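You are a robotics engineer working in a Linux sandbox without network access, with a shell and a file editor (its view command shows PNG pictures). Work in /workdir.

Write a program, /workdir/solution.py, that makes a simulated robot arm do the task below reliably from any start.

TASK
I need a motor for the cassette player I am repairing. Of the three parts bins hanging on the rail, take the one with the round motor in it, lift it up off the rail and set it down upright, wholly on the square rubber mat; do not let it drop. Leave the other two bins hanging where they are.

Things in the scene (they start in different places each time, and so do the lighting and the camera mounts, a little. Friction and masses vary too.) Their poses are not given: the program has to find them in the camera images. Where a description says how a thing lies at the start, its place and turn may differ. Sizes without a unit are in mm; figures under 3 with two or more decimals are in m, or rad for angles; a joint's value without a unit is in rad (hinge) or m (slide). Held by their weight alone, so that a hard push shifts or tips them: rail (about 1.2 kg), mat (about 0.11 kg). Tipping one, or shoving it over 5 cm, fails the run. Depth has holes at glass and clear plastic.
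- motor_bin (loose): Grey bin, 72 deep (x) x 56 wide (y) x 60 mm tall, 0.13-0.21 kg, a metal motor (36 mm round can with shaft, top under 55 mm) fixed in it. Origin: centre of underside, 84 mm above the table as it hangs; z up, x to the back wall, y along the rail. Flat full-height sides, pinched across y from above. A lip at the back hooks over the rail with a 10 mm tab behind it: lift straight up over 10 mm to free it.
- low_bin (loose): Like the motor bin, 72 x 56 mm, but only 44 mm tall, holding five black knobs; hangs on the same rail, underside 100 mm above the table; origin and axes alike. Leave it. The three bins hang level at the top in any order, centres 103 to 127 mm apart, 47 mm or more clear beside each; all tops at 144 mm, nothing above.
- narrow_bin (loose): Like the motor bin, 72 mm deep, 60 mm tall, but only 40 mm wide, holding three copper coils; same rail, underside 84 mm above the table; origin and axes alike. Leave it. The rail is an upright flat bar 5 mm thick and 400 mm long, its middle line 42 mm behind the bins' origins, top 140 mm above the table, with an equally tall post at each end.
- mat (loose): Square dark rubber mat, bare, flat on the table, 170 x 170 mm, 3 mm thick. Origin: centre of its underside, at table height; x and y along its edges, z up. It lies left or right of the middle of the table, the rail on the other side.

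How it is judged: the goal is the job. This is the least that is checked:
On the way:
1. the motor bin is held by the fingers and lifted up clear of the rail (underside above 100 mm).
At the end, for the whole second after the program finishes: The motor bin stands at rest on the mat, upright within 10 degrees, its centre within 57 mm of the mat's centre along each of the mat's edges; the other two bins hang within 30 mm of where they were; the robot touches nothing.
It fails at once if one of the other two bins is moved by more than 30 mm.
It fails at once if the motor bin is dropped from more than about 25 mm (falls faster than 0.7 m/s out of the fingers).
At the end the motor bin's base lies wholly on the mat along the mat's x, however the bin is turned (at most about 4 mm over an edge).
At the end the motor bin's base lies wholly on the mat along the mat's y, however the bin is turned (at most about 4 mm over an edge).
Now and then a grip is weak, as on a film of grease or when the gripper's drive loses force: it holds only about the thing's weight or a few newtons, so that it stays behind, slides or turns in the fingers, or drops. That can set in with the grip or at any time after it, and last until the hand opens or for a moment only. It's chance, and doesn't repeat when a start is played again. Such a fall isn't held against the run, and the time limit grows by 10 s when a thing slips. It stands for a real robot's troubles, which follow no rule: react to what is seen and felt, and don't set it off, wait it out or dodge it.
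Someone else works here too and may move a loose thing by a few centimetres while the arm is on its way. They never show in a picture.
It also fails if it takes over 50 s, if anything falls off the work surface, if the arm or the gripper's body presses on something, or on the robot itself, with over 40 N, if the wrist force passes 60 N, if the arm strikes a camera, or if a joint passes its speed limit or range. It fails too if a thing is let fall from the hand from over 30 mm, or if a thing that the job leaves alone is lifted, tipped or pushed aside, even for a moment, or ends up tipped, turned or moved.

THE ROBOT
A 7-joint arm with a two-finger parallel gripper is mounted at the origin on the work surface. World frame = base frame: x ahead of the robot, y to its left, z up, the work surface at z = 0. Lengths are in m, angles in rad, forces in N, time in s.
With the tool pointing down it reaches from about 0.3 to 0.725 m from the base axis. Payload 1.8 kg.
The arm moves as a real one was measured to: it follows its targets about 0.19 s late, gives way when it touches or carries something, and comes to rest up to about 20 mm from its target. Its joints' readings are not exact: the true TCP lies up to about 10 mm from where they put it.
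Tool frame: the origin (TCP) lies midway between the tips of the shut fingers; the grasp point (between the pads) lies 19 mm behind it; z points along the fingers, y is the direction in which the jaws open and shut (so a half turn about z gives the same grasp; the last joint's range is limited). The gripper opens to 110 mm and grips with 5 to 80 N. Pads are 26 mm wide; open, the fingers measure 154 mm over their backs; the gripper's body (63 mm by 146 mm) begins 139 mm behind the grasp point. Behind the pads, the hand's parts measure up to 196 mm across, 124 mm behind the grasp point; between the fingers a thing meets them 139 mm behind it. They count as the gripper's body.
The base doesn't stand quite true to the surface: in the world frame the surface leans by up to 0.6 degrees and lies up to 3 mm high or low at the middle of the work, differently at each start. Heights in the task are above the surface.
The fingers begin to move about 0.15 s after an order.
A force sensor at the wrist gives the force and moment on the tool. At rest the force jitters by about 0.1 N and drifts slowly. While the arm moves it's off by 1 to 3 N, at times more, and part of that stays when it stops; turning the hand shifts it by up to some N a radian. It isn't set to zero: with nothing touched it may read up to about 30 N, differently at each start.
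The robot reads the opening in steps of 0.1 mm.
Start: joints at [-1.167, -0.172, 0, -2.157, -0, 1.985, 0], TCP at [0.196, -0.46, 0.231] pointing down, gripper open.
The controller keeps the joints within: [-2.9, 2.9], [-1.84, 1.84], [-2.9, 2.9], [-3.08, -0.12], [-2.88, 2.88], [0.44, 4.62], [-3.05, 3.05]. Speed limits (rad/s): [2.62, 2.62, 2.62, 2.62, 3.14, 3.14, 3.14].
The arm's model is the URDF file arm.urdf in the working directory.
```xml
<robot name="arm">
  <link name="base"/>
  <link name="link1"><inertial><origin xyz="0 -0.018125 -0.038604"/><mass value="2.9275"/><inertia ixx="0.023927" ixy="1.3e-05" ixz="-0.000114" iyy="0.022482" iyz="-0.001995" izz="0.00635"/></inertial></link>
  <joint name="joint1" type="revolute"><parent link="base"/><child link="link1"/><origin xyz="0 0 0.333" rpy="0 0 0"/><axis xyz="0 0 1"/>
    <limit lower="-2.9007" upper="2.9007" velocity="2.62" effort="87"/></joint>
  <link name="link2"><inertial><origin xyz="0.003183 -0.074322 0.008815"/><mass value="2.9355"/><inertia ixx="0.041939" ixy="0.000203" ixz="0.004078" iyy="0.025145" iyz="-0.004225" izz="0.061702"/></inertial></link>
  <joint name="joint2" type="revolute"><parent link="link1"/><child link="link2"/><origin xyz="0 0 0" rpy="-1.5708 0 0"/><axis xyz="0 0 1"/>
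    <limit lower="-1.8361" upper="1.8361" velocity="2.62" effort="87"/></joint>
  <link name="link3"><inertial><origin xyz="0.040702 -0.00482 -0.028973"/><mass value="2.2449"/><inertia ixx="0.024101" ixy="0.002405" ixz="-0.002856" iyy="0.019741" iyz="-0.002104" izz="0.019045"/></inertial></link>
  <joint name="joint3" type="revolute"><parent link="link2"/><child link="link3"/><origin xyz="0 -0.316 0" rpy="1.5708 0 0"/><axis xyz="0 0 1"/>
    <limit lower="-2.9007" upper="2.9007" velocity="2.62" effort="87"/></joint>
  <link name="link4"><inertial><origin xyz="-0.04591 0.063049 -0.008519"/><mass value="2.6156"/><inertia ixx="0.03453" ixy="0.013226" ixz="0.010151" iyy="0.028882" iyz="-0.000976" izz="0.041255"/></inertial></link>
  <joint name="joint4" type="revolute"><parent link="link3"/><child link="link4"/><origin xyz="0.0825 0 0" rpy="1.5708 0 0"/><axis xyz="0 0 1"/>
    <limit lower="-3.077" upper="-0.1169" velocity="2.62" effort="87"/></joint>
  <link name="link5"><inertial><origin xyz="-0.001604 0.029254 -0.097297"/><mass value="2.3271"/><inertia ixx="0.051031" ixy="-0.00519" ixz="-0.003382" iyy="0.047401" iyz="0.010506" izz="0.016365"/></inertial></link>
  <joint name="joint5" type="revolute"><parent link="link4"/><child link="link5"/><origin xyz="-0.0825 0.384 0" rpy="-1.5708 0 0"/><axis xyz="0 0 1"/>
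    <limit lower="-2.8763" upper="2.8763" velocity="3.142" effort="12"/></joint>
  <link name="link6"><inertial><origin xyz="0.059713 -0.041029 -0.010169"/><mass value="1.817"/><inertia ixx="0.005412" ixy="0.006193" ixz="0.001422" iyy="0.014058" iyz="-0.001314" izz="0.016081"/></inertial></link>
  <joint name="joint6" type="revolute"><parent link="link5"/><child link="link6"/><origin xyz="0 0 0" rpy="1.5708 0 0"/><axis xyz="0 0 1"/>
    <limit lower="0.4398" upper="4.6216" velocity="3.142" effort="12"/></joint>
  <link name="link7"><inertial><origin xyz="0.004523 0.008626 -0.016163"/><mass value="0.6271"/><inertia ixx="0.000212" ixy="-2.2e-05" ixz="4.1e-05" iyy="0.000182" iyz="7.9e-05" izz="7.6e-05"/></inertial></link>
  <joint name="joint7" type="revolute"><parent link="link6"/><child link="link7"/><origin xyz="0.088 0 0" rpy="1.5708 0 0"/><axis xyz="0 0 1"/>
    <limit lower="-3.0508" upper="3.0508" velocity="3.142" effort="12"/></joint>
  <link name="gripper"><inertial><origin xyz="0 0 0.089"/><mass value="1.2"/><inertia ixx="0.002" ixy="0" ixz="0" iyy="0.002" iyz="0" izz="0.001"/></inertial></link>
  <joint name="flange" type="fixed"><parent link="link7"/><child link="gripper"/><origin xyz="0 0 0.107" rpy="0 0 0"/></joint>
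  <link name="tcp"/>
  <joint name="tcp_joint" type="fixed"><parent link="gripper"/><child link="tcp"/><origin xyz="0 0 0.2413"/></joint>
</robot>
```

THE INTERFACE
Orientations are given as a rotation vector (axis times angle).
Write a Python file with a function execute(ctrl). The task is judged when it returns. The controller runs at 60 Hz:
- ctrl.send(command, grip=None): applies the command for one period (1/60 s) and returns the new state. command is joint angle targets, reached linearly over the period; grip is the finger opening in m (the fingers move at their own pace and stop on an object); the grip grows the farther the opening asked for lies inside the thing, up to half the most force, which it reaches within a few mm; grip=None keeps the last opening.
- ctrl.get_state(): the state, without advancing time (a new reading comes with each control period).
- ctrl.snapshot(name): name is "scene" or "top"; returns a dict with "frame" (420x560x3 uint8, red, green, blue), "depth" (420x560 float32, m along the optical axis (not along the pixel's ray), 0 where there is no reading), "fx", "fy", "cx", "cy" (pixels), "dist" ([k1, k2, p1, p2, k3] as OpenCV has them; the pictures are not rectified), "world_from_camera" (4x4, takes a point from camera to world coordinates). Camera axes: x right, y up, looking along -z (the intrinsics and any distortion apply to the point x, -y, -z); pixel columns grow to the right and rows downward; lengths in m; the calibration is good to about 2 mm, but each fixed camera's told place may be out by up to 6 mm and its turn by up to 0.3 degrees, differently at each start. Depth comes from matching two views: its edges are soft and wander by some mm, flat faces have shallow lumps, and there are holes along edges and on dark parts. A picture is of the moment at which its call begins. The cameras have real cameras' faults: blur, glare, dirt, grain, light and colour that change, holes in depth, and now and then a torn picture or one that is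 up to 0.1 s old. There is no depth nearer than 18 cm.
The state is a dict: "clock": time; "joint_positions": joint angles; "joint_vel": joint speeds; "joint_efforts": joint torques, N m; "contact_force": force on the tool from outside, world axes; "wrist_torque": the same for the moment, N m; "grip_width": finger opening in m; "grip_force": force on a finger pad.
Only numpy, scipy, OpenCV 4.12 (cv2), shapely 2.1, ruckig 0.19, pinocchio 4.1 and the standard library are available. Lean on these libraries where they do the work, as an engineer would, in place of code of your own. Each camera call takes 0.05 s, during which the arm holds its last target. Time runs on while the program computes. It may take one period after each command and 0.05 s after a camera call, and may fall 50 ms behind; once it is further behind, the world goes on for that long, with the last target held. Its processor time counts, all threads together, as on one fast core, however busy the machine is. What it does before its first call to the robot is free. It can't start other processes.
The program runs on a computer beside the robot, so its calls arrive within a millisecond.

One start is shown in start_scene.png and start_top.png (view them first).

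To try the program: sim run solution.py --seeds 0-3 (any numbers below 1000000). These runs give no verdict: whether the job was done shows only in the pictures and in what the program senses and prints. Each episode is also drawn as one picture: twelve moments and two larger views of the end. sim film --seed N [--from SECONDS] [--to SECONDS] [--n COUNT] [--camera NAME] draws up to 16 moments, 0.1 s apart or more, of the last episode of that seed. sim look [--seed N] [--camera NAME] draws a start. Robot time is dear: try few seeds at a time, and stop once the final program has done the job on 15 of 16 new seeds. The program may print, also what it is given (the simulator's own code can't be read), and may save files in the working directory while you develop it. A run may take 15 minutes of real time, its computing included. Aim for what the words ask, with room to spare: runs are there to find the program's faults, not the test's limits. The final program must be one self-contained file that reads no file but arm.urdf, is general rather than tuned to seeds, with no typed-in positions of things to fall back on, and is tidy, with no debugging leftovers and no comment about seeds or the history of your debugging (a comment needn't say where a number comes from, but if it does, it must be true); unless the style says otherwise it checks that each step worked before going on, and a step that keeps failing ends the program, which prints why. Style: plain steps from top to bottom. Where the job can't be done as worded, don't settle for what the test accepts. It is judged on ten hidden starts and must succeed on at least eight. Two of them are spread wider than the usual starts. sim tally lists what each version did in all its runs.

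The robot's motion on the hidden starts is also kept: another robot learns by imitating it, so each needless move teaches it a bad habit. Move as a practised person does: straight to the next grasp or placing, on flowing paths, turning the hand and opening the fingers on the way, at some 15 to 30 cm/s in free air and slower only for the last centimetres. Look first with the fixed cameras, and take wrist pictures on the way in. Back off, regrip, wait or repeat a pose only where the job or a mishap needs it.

View /workdir/start_scene.png

View /workdir/start_top.png

```bash
cd /workdir; ls -la; sim --help; sim run --help; sim look --help; sim film --help; nproc; python3 -c "import matplotlib; print('mpl')"
```

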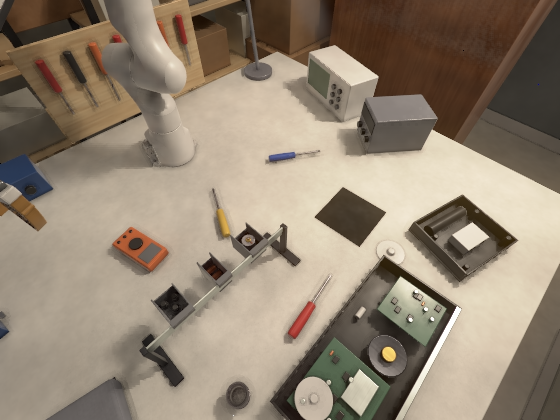

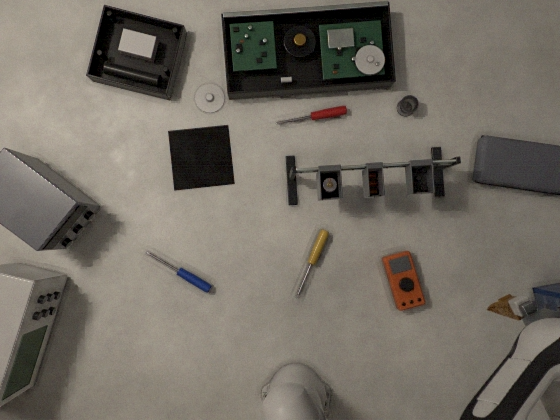

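```text
total 636
drwxr-xr-x  3 agent agent   4096 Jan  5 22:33 .
drwxr-xr-x 23 root  root    4096 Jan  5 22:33 ..
-rw-r--r--  1 agent agent   3548 Jan  1  1970 arm.urdf
drwxr-xr-x  2 agent agent   4096 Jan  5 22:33 pics
-rw-r--r--  1 agent agent 275955 Jan  1  1970 start_scene.png
-rw-r--r--  1 agent agent 353215 Jan  1  1970 start_top.png
usage: sim [-h] {run,look,film,tally} ...

positional arguments:
  {run,look,film,tally}

options:
  -h, --help            show this help message and exit
usage: sim run [-h] [--seeds SEEDS] [--film] program

positional arguments:
  program

options:
  -h, --help     show this help message and exit
  --seeds SEEDS
  --film
usage: sim look [-h] [--seed SEED] [--camera CAMERA]

options:
  -h, --help       show this help message and exit
  --seed SEED
  --camera CAMERA
usage: sim film [-h] [--seed SEED] [--from START] [--to STOP] [--n N]
                [--camera CAMERA]

options:
  -h, --help       show this help message and exit
  --seed SEED
  --from START
  --to STOP
  --n N
  --camera CAMERA
4
Traceback (most recent call last):
  File "<string>", line 1, in <module>
    import matplotlib; print('mpl')
    ^^^^^^^^^^^^^^^^^
ModuleNotFoundError: No module named 'matplotlib'
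```

```bash
cd /workdir; mkdir -p data; cat > grab.py <<'E'
import pickle, time, numpy as np
def execute(ctrl):
    s=ctrl.get_state()
    d={'state':s,'top':[ctrl.snapshot('top') for _ in range(4)],'scene':[ctrl.snapshot('scene') for _ in range(4)]}
    n='data/%d.pkl'%int(abs(d['top'][0]['world_from_camera'][0][3])*1e7)
    pickle.dump(d,open(n,'wb'));print(n,s)
    for c in('top','scene'):print({k:v for k,v in d[c][0].items() if k not in('frame','depth')})
E
time sim run grab.py --seeds 0-7 > grab.log; head -60 grab.log; grep -o 'data/[0-9]*.pkl' grab.log; ls data pics
```

```text
seed 0: ran (1.7 s)
  peaks (forces smoothed over 0.04 s; joint_speed as a share of its limit): {'wrist_N': 0.06, 'joint_speed': 0.0}
  printed:
    data/4073993.pkl {'clock': 0.0, 'joint_positions': array([-1.16701233e+00, -1.67630215e-01,  2.34182955e-05, -2.15706104e+00,
           -1.57602260e-07,  1.98527475e+00,  2.33324558e-05]), 'joint_vel': array([-1.55999240e-03, -8.01061836e-04, -1.05743607e-03,  6.81685073e-05,
            1.07085133e-03,  1.90091608e-03,  6.42870769e-04]), 'joint_efforts': array([ -0.08493297, -27.78573848,  -0.20334234,  25.52663774,
             0.7425856 ,   2.74126361,   0.0409268 ]), 'contact_force': array([ 2.54536277,  4.7621631 , -7.96832859]), 'wrist_torque': array([ 0.14016256, -0.01244491,  0.03377379]), 'grip_force': 0.0, 'grip_width': 0.11055000000000001}
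    {'fx': 437.675, 'fy': 437.675, 'cx': 276.96250000000003, 'cy': 208.625, 'dist': array([0.069, 0.   , 0.   , 0.   , 0.   ]), 'world_from_camera': array([[-0.00734612,  0.99553878, -0.09406685,  0.40739934],
           [-0.9999669 , -0.00764251, -0.00279098,  0.03511722],
           [-0.00349744,  0.09404323,  0.99556197,  1.22421583],
           [ 0.        ,  0.        ,  0.        ,  1.        ]])}
    {'fx': 290.65555555555557, 'fy': 290.65555555555557, 'cx': 279.5, 'cy': 209.5, 'dist': array([ 0.001 , -0.0002,  0.    ,  0.    ,  0.    ]), 'world_from_camera': array([[ 0.70293613, -0.58486515,  0.40473888,  0.85932597],
           [ 0.71123375,  0.57382577, -0.40604254, -0.30645119],
           [ 0.00523053,  0.57328592,  0.81933869,  0.80622723],
           [ 0.        ,  0.        ,  0.        ,  1.        ]])}
seed 1: ran (1.7 s)
  peaks (forces smoothed over 0.04 s; joint_speed as a share of its limit): {'wrist_N': 0.06, 'joint_speed': 0.0}
  printed:
    data/3999789.pkl {'clock': 0.0, 'joint_positions': array([-1.16699745e+00, -1.67624273e-01,  2.72493243e-06, -2.15707865e+00,
            3.92731535e-06,  1.98531217e+00, -6.22277655e-06]), 'joint_vel': array([-1.28613044e-03, -1.64908406e-04,  1.40450218e-03,  1.38841407e-03,
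            8.29990051e-04,  1.61688142e-03,  9.73234936e-05]), 'joint_efforts': array([  0.19029622, -27.82209414,   0.12590619,  25.54946732,
             0.78830607,   2.74598665,   0.04024537]), 'contact_force': array([ 0.67324253, -4.63261448, -2.05724257]), 'wrist_torque': array([ 0.01490444, -0.01421695,  0.0050837 ]), 'grip_force': 0.0, 'grip_width': 0.11055000000000001}
    {'fx': 437.675, 'fy': 437.675, 'cx': 276.96250000000003, 'cy': 208.625, 'dist': array([0.069, 0.   , 0.   , 0.   , 0.   ]), 'world_from_camera': array([[-2.01150597e-02,  9.95223355e-01, -9.55293569e-02,
             3.99978977e-01],
           [-9.99795494e-01, -2.02224251e-02, -1.55802303e-04,
             5.31853950e-02],
           [-2.08689336e-03,  9.55066866e-02,  9.95426601e-01,
             1.24344707e+00],
           [ 0.00000000e+00,  0.00000000e+00,  0.00000000e+00,
             1.00000000e+00]])}
    {'fx': 290.65555555555557, 'fy': 290.65555555555557, 'cx': 279.5, 'cy': 209.5, 'dist': array([ 0.001 , -0.0002,  0.    ,  0.    ,  0.    ]), 'world_from_camera': array([[ 7.25680696e-01, -5.45072714e-01,  4.19861005e-01,
             8.68312473e-01],
           [ 6.88031603e-01,  5.74720528e-01, -4.43067521e-01,
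            -3.22953418e-01],
           [ 2.01277852e-04,  6.10403187e-01,  7.92090846e-01,
             7.64318290e-01],
           [ 0.00000000e+00,  0.00000000e+00,  0.00000000e+00,
             1.00000000e+00]])}
seed 2: ran (1.7 s)
  peaks (forces smoothed over 0.04 s; joint_speed as a share of its limit): {'wrist_N': 0.05, 'joint_speed': 0.0}
  printed:
    data/3989165.pkl {'clock': 0.0, 'joint_positions': array([-1.16697763e+00, -1.67614694e-01,  1.22185324e-05, -2.15706191e+00,
           -1.22187291e-05,  1.98532573e+00,  3.81809137e-06]), 'joint_vel': array([ 8.90430799e-04,  8.25093035e-04,  1.01408653e-03, -5.69186555e-04,
            6.82717698e-04,  4.25286185e-04, -5.75552945e-05]), 'joint_efforts': array([-1.49184300e-01, -2.77682387e+01, -3.10823947e-01,  2.55294385e+01,
            7.47943064e-01,  2.74520296e+00,  4.83803060e-03]), 'contact_force': array([-0.19147266, -1.68909411, -6.86287563]), 'wrist_torque': array([ 0.04996516, -0.09263187,  0.01885331]), 'grip_force': 0.0, 'grip_width': 0.11055000000000001}
    {'fx': 437.675, 'fy': 437.675, 'cx': 276.96250000000003, 'cy': 208.625, 'dist': array([0.069, 0.   , 0.   , 0.   , 0.   ]), 'world_from_camera': array([[ 0.01452589,  0.99477835, -0.10101995,  0.39891653],
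           [-0.99970867,  0.0163966 ,  0.0177126 ,  0.06080328],
           [ 0.01927649,  0.10073322,  0.99472671,  1.24727475],
           [ 0.        ,  0.        ,  0.        ,  1.        ]])}
    {'fx': 290.65555555555557, 'fy': 290.65555555555557, 'cx': 279.5, 'cy': 209.5, 'dist': array([ 0.001 , -0.0002,  0.    ,  0.    ,  0.    ]), 'world_from_camera': array([[ 0.69236024, -0.59003012,  0.4153333 ,  0.87709834],
           [ 0.72152403,  0.57120629, -0.39131374, -0.30128359],
           [-0.0063541 ,  0.57060303,  0.82120144,  0.78898625],
           [ 0.        ,  0.        ,  0.        ,  1.        ]])}
seed 3: ran (1.7 s)
  peaks (forces smoothed over 0.04 s; joint_speed as a share of its limit): {'wrist_N': 0.07, 'joint_speed': 0.0}
  printed:
    data/4017625.pkl {'clock': 0.0, 'joint_positions': array([-1.16699206e+00, -1.67640434e-01, -2.42463423e-06, -2.15707234e+00,
            2.40788280e-05,  1.98530151e+00,  8.37893359e-06]), 'joint_vel': array([ 0.00022711,  0.00146923, -0.00045584,  0.0004609 , -0.0001763 ,
           -0.00024455, -0.00022125]), 'joint_efforts': array([ -0.27211228, -27.9533943 ,  -0.47359271,  25.45114959,
             0.73460524,   2.74316789,   0.04794652]), 'contact_force': array([2.27595259, 0.05663756, 0.3410456 ]), 'wrist_torque': array([-0.00632459, -0.036238  ,  0.00841909]), 'grip_force': 0.0, 'grip_width': 0.11055000000000001}
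data/4073993.pkl
data/3999789.pkl
data/3989165.pkl
data/4017625.pkl
data/3980730.pkl
data/3998632.pkl
data/4356232.pkl
data/3807296.pkl
data:
3807296.pkl
3980730.pkl
3989165.pkl
3998632.pkl
3999789.pkl
4017625.pkl
4073993.pkl
4356232.pkl

pics:

real	0m11.317s
user	0m0.023s
sys	0m0.003s
```

```bash
cd /workdir; i=0; for f in $(grep -o 'data/[0-9]*.pkl' grab.log); do mv $f data/s$i.pkl; i=$((i+1)); done
cat > v.py <<'E'
import pickle,cv2,numpy as np
D=[pickle.load(open(f'data/s{i}.pkl','rb')) for i in range(8)]
for c in('top','scene'):
    im=[d[c][0]['frame'][:,:,::-1] for d in D]+[np.zeros((420,560,3),np.uint8)]
    cv2.imwrite(f'{c}.png',np.vstack([np.hstack(im[i:i+3]) for i in(0,3,6)]))
E
python3 v.py
```

View /workdir/top.png

View /workdir/scene.png

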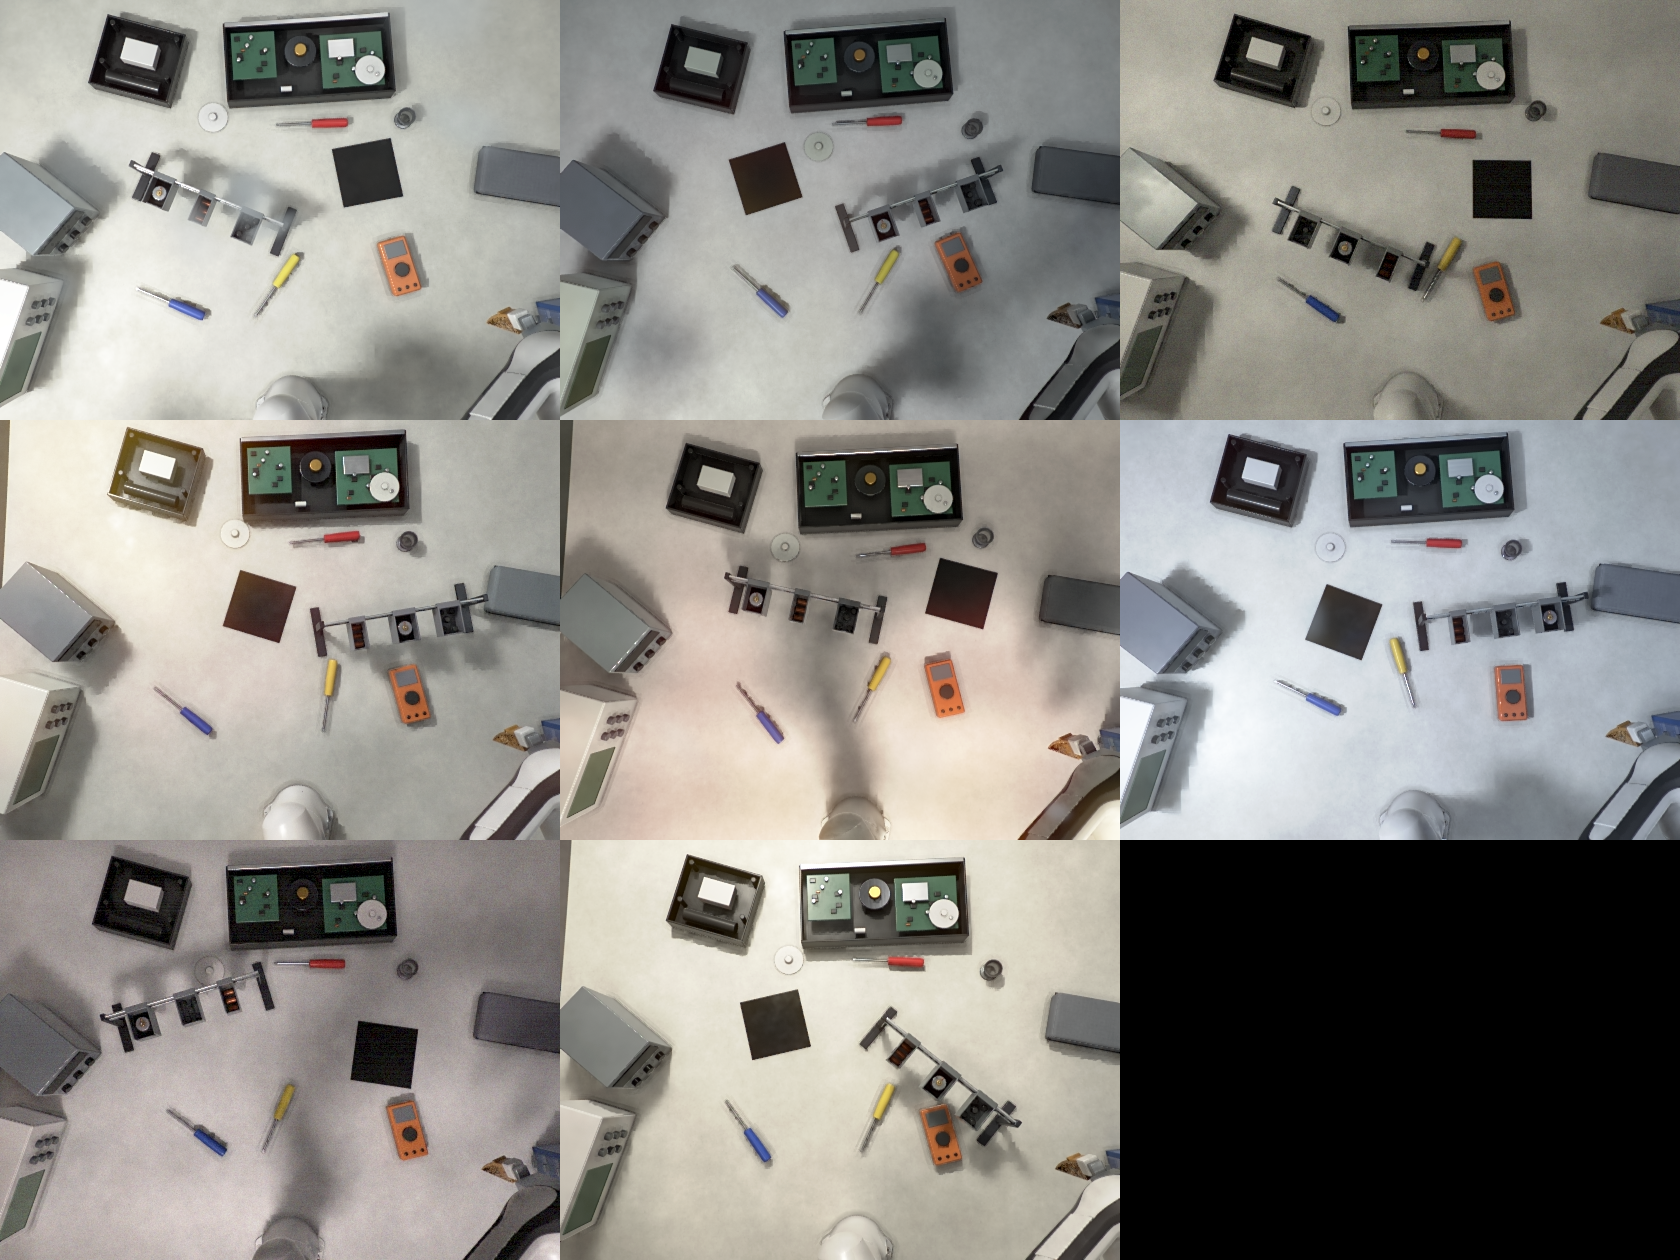

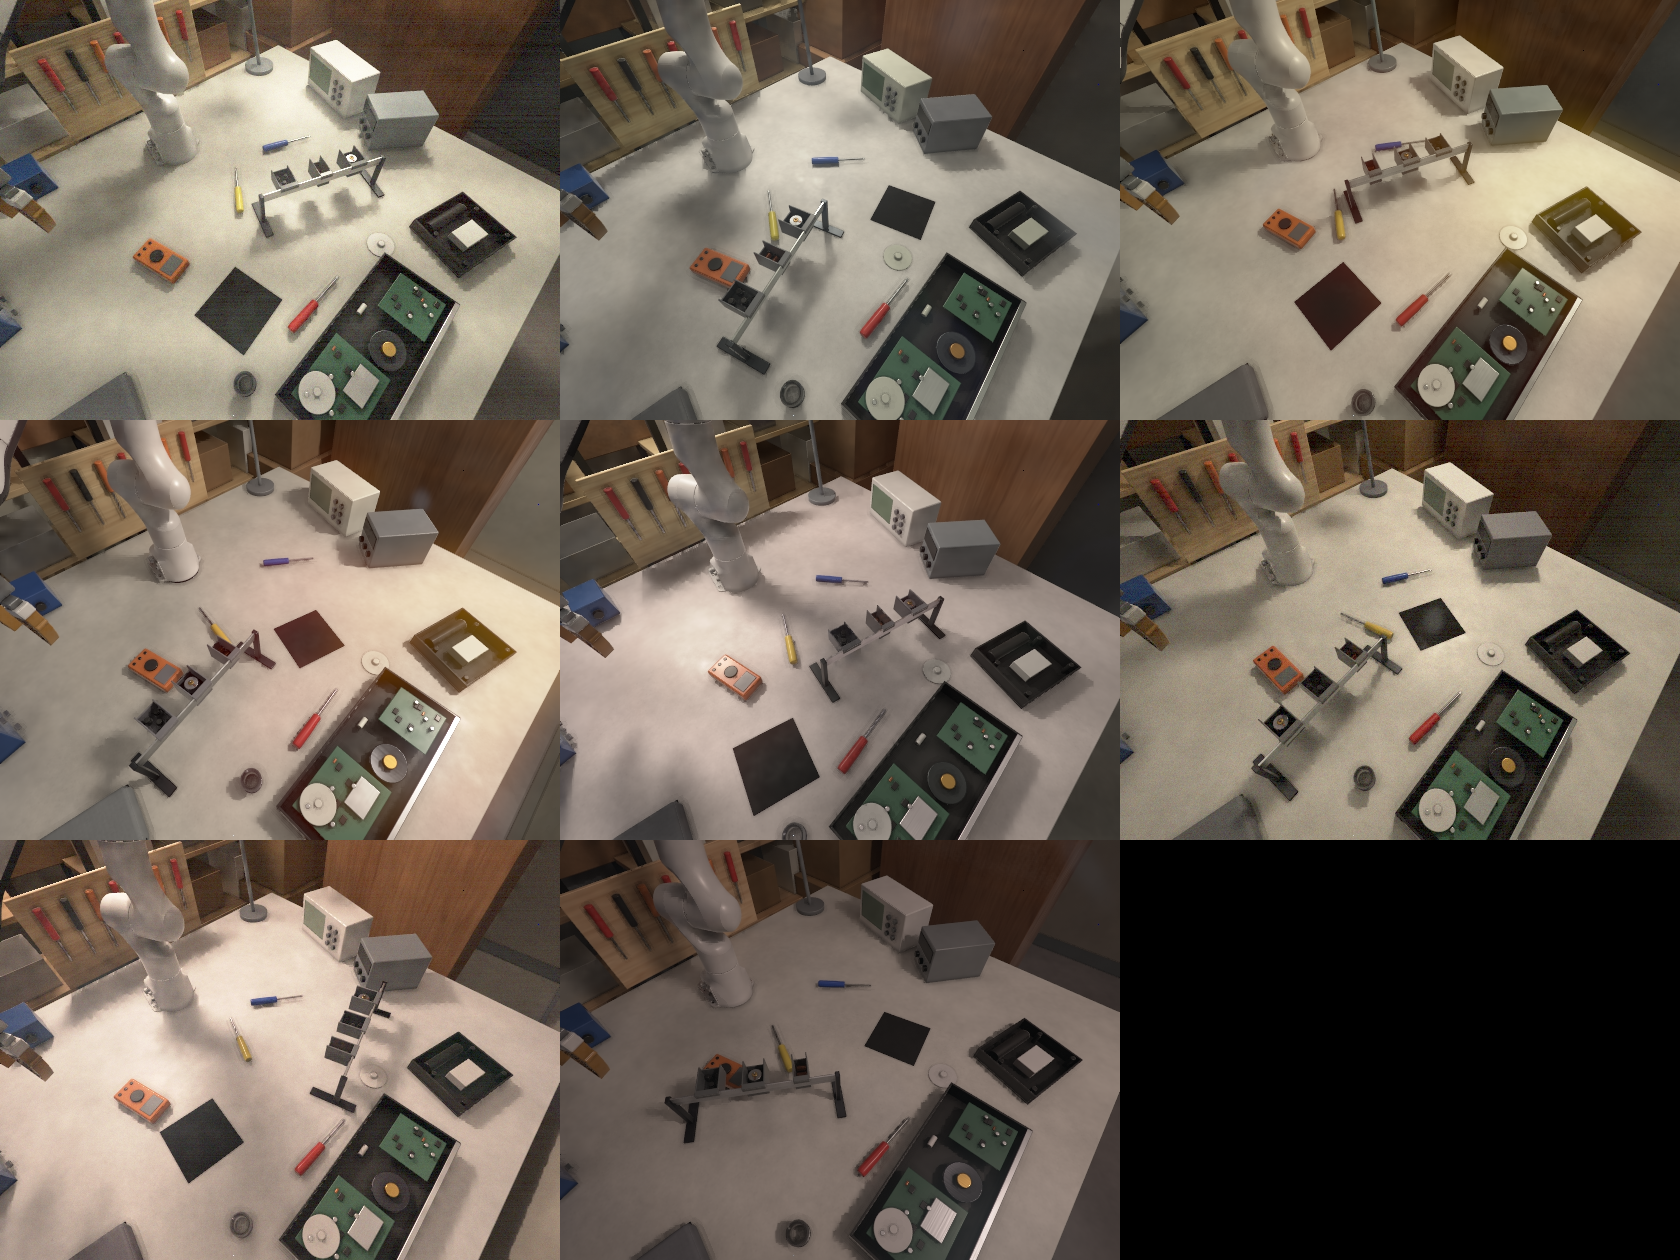

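```bash
cd /workdir; cat > v2.py <<'E'
import pickle,cv2,numpy as np
D=[pickle.load(open(f'data/s{i}.pkl','rb')) for i in range(8)]
def cloud(s):
    K=np.array([[s['fx'],0,s['cx']],[0,s['fy'],s['cy']],[0,0,1]])
    u,v=np.meshgrid(np.arange(560.),np.arange(420.))
    n=cv2.undistortPoints(np.dstack([u,v]).reshape(-1,1,2),K,s['dist']).reshape(420,560,2)
    d=s['depth'];P=np.dstack([n[...,0]*d,-n[...,1]*d,-d]);T=s['world_from_camera']
    return P@T[:3,:3].T+T[:3,3]
if __name__=='__main__':
  ct={0:(215,205),1:(360,205),3:(395,205),6:(185,165)}
  cs={0:(320,185),1:(215,270),3:(200,280),6:(350,200)}
  rows=[]
  for i in ct:
    r=[]
    for c,cc in(('top',ct),('scene',cs)):
        s=D[i][c][0];P=cloud(s);x,y=cc[i]
        h=cv2.applyColorMap(np.clip(P[...,2]/0.17*255,0,255).astype(np.uint8),cv2.COLORMAP_TURBO);h[s['depth']==0]=255
        for im in(s['frame'][:,:,::-1],h): r.append(cv2.resize(im[y-65:y+65,x-85:x+85],None,fx=3,fy=3,interpolation=cv2.INTER_NEAREST))
    rows.append(np.hstack(r))
  cv2.imwrite('a.png',np.vstack(rows))
  for d in D:
    for c in('top','scene'):
        s=d[c][0];P=cloud(s);Q=P[(s['depth']>0)&(abs(P[...,2])<.025)&(P[...,0]>.2)&(P[...,0]<.8)&(abs(P[...,1])<.5)]
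        for t in(.01,.005,.004):
            A=np.c_[Q[:,0]-.5,Q[:,1],np.ones(len(Q))];p=np.linalg.lstsq(A,Q[:,2],rcond=None)[0];r=Q[:,2]-A@p;Q=Q[abs(r)<t]
        dd=d[c][1]['depth']-s['depth']
        print(c,p.round(4),r.std().round(4),np.median(abs(dd)))
E
python3 v2.py
```

View /workdir/a.png

```text
top [0.0005 0.0075 0.0018] 0.0024 0.0025479794
scene [-0.0042  0.009   0.0073] 0.0024 0.0035654306
top [-0.0094  0.0045 -0.0005] 0.0024 0.0026307106
scene [-0.0072  0.0027 -0.0019] 0.0023 0.0034925938
top [0.005  0.0068 0.0007] 0.0024 0.0026457012
scene [ 0.0022  0.0123 -0.0013] 0.0023 0.0034130812
top [ 0.0104 -0.0006  0.0063] 0.0024 0.0025862455
scene [ 0.0114  0.0016 -0.004 ] 0.0023 0.003520459
top [-0.007  -0.0022  0.0011] 0.0024 0.0026272535
scene [-0.0082 -0.0009  0.0073] 0.0024 0.0036152303
top [-0.0006  0.0094 -0.0008] 0.0024 0.0025486052
scene [-0.0024  0.0072  0.0008] 0.0023 0.003594935
top [-0.0061 -0.003   0.0053] 0.0024 0.002579689
scene [-0.005   0.002   0.0044] 0.0023 0.0034313202
top [ 0.0085  0.0074 -0.0033] 0.0024 0.0025924444
scene [0.0019 0.0097 0.0037] 0.0023 0.0034136176
```

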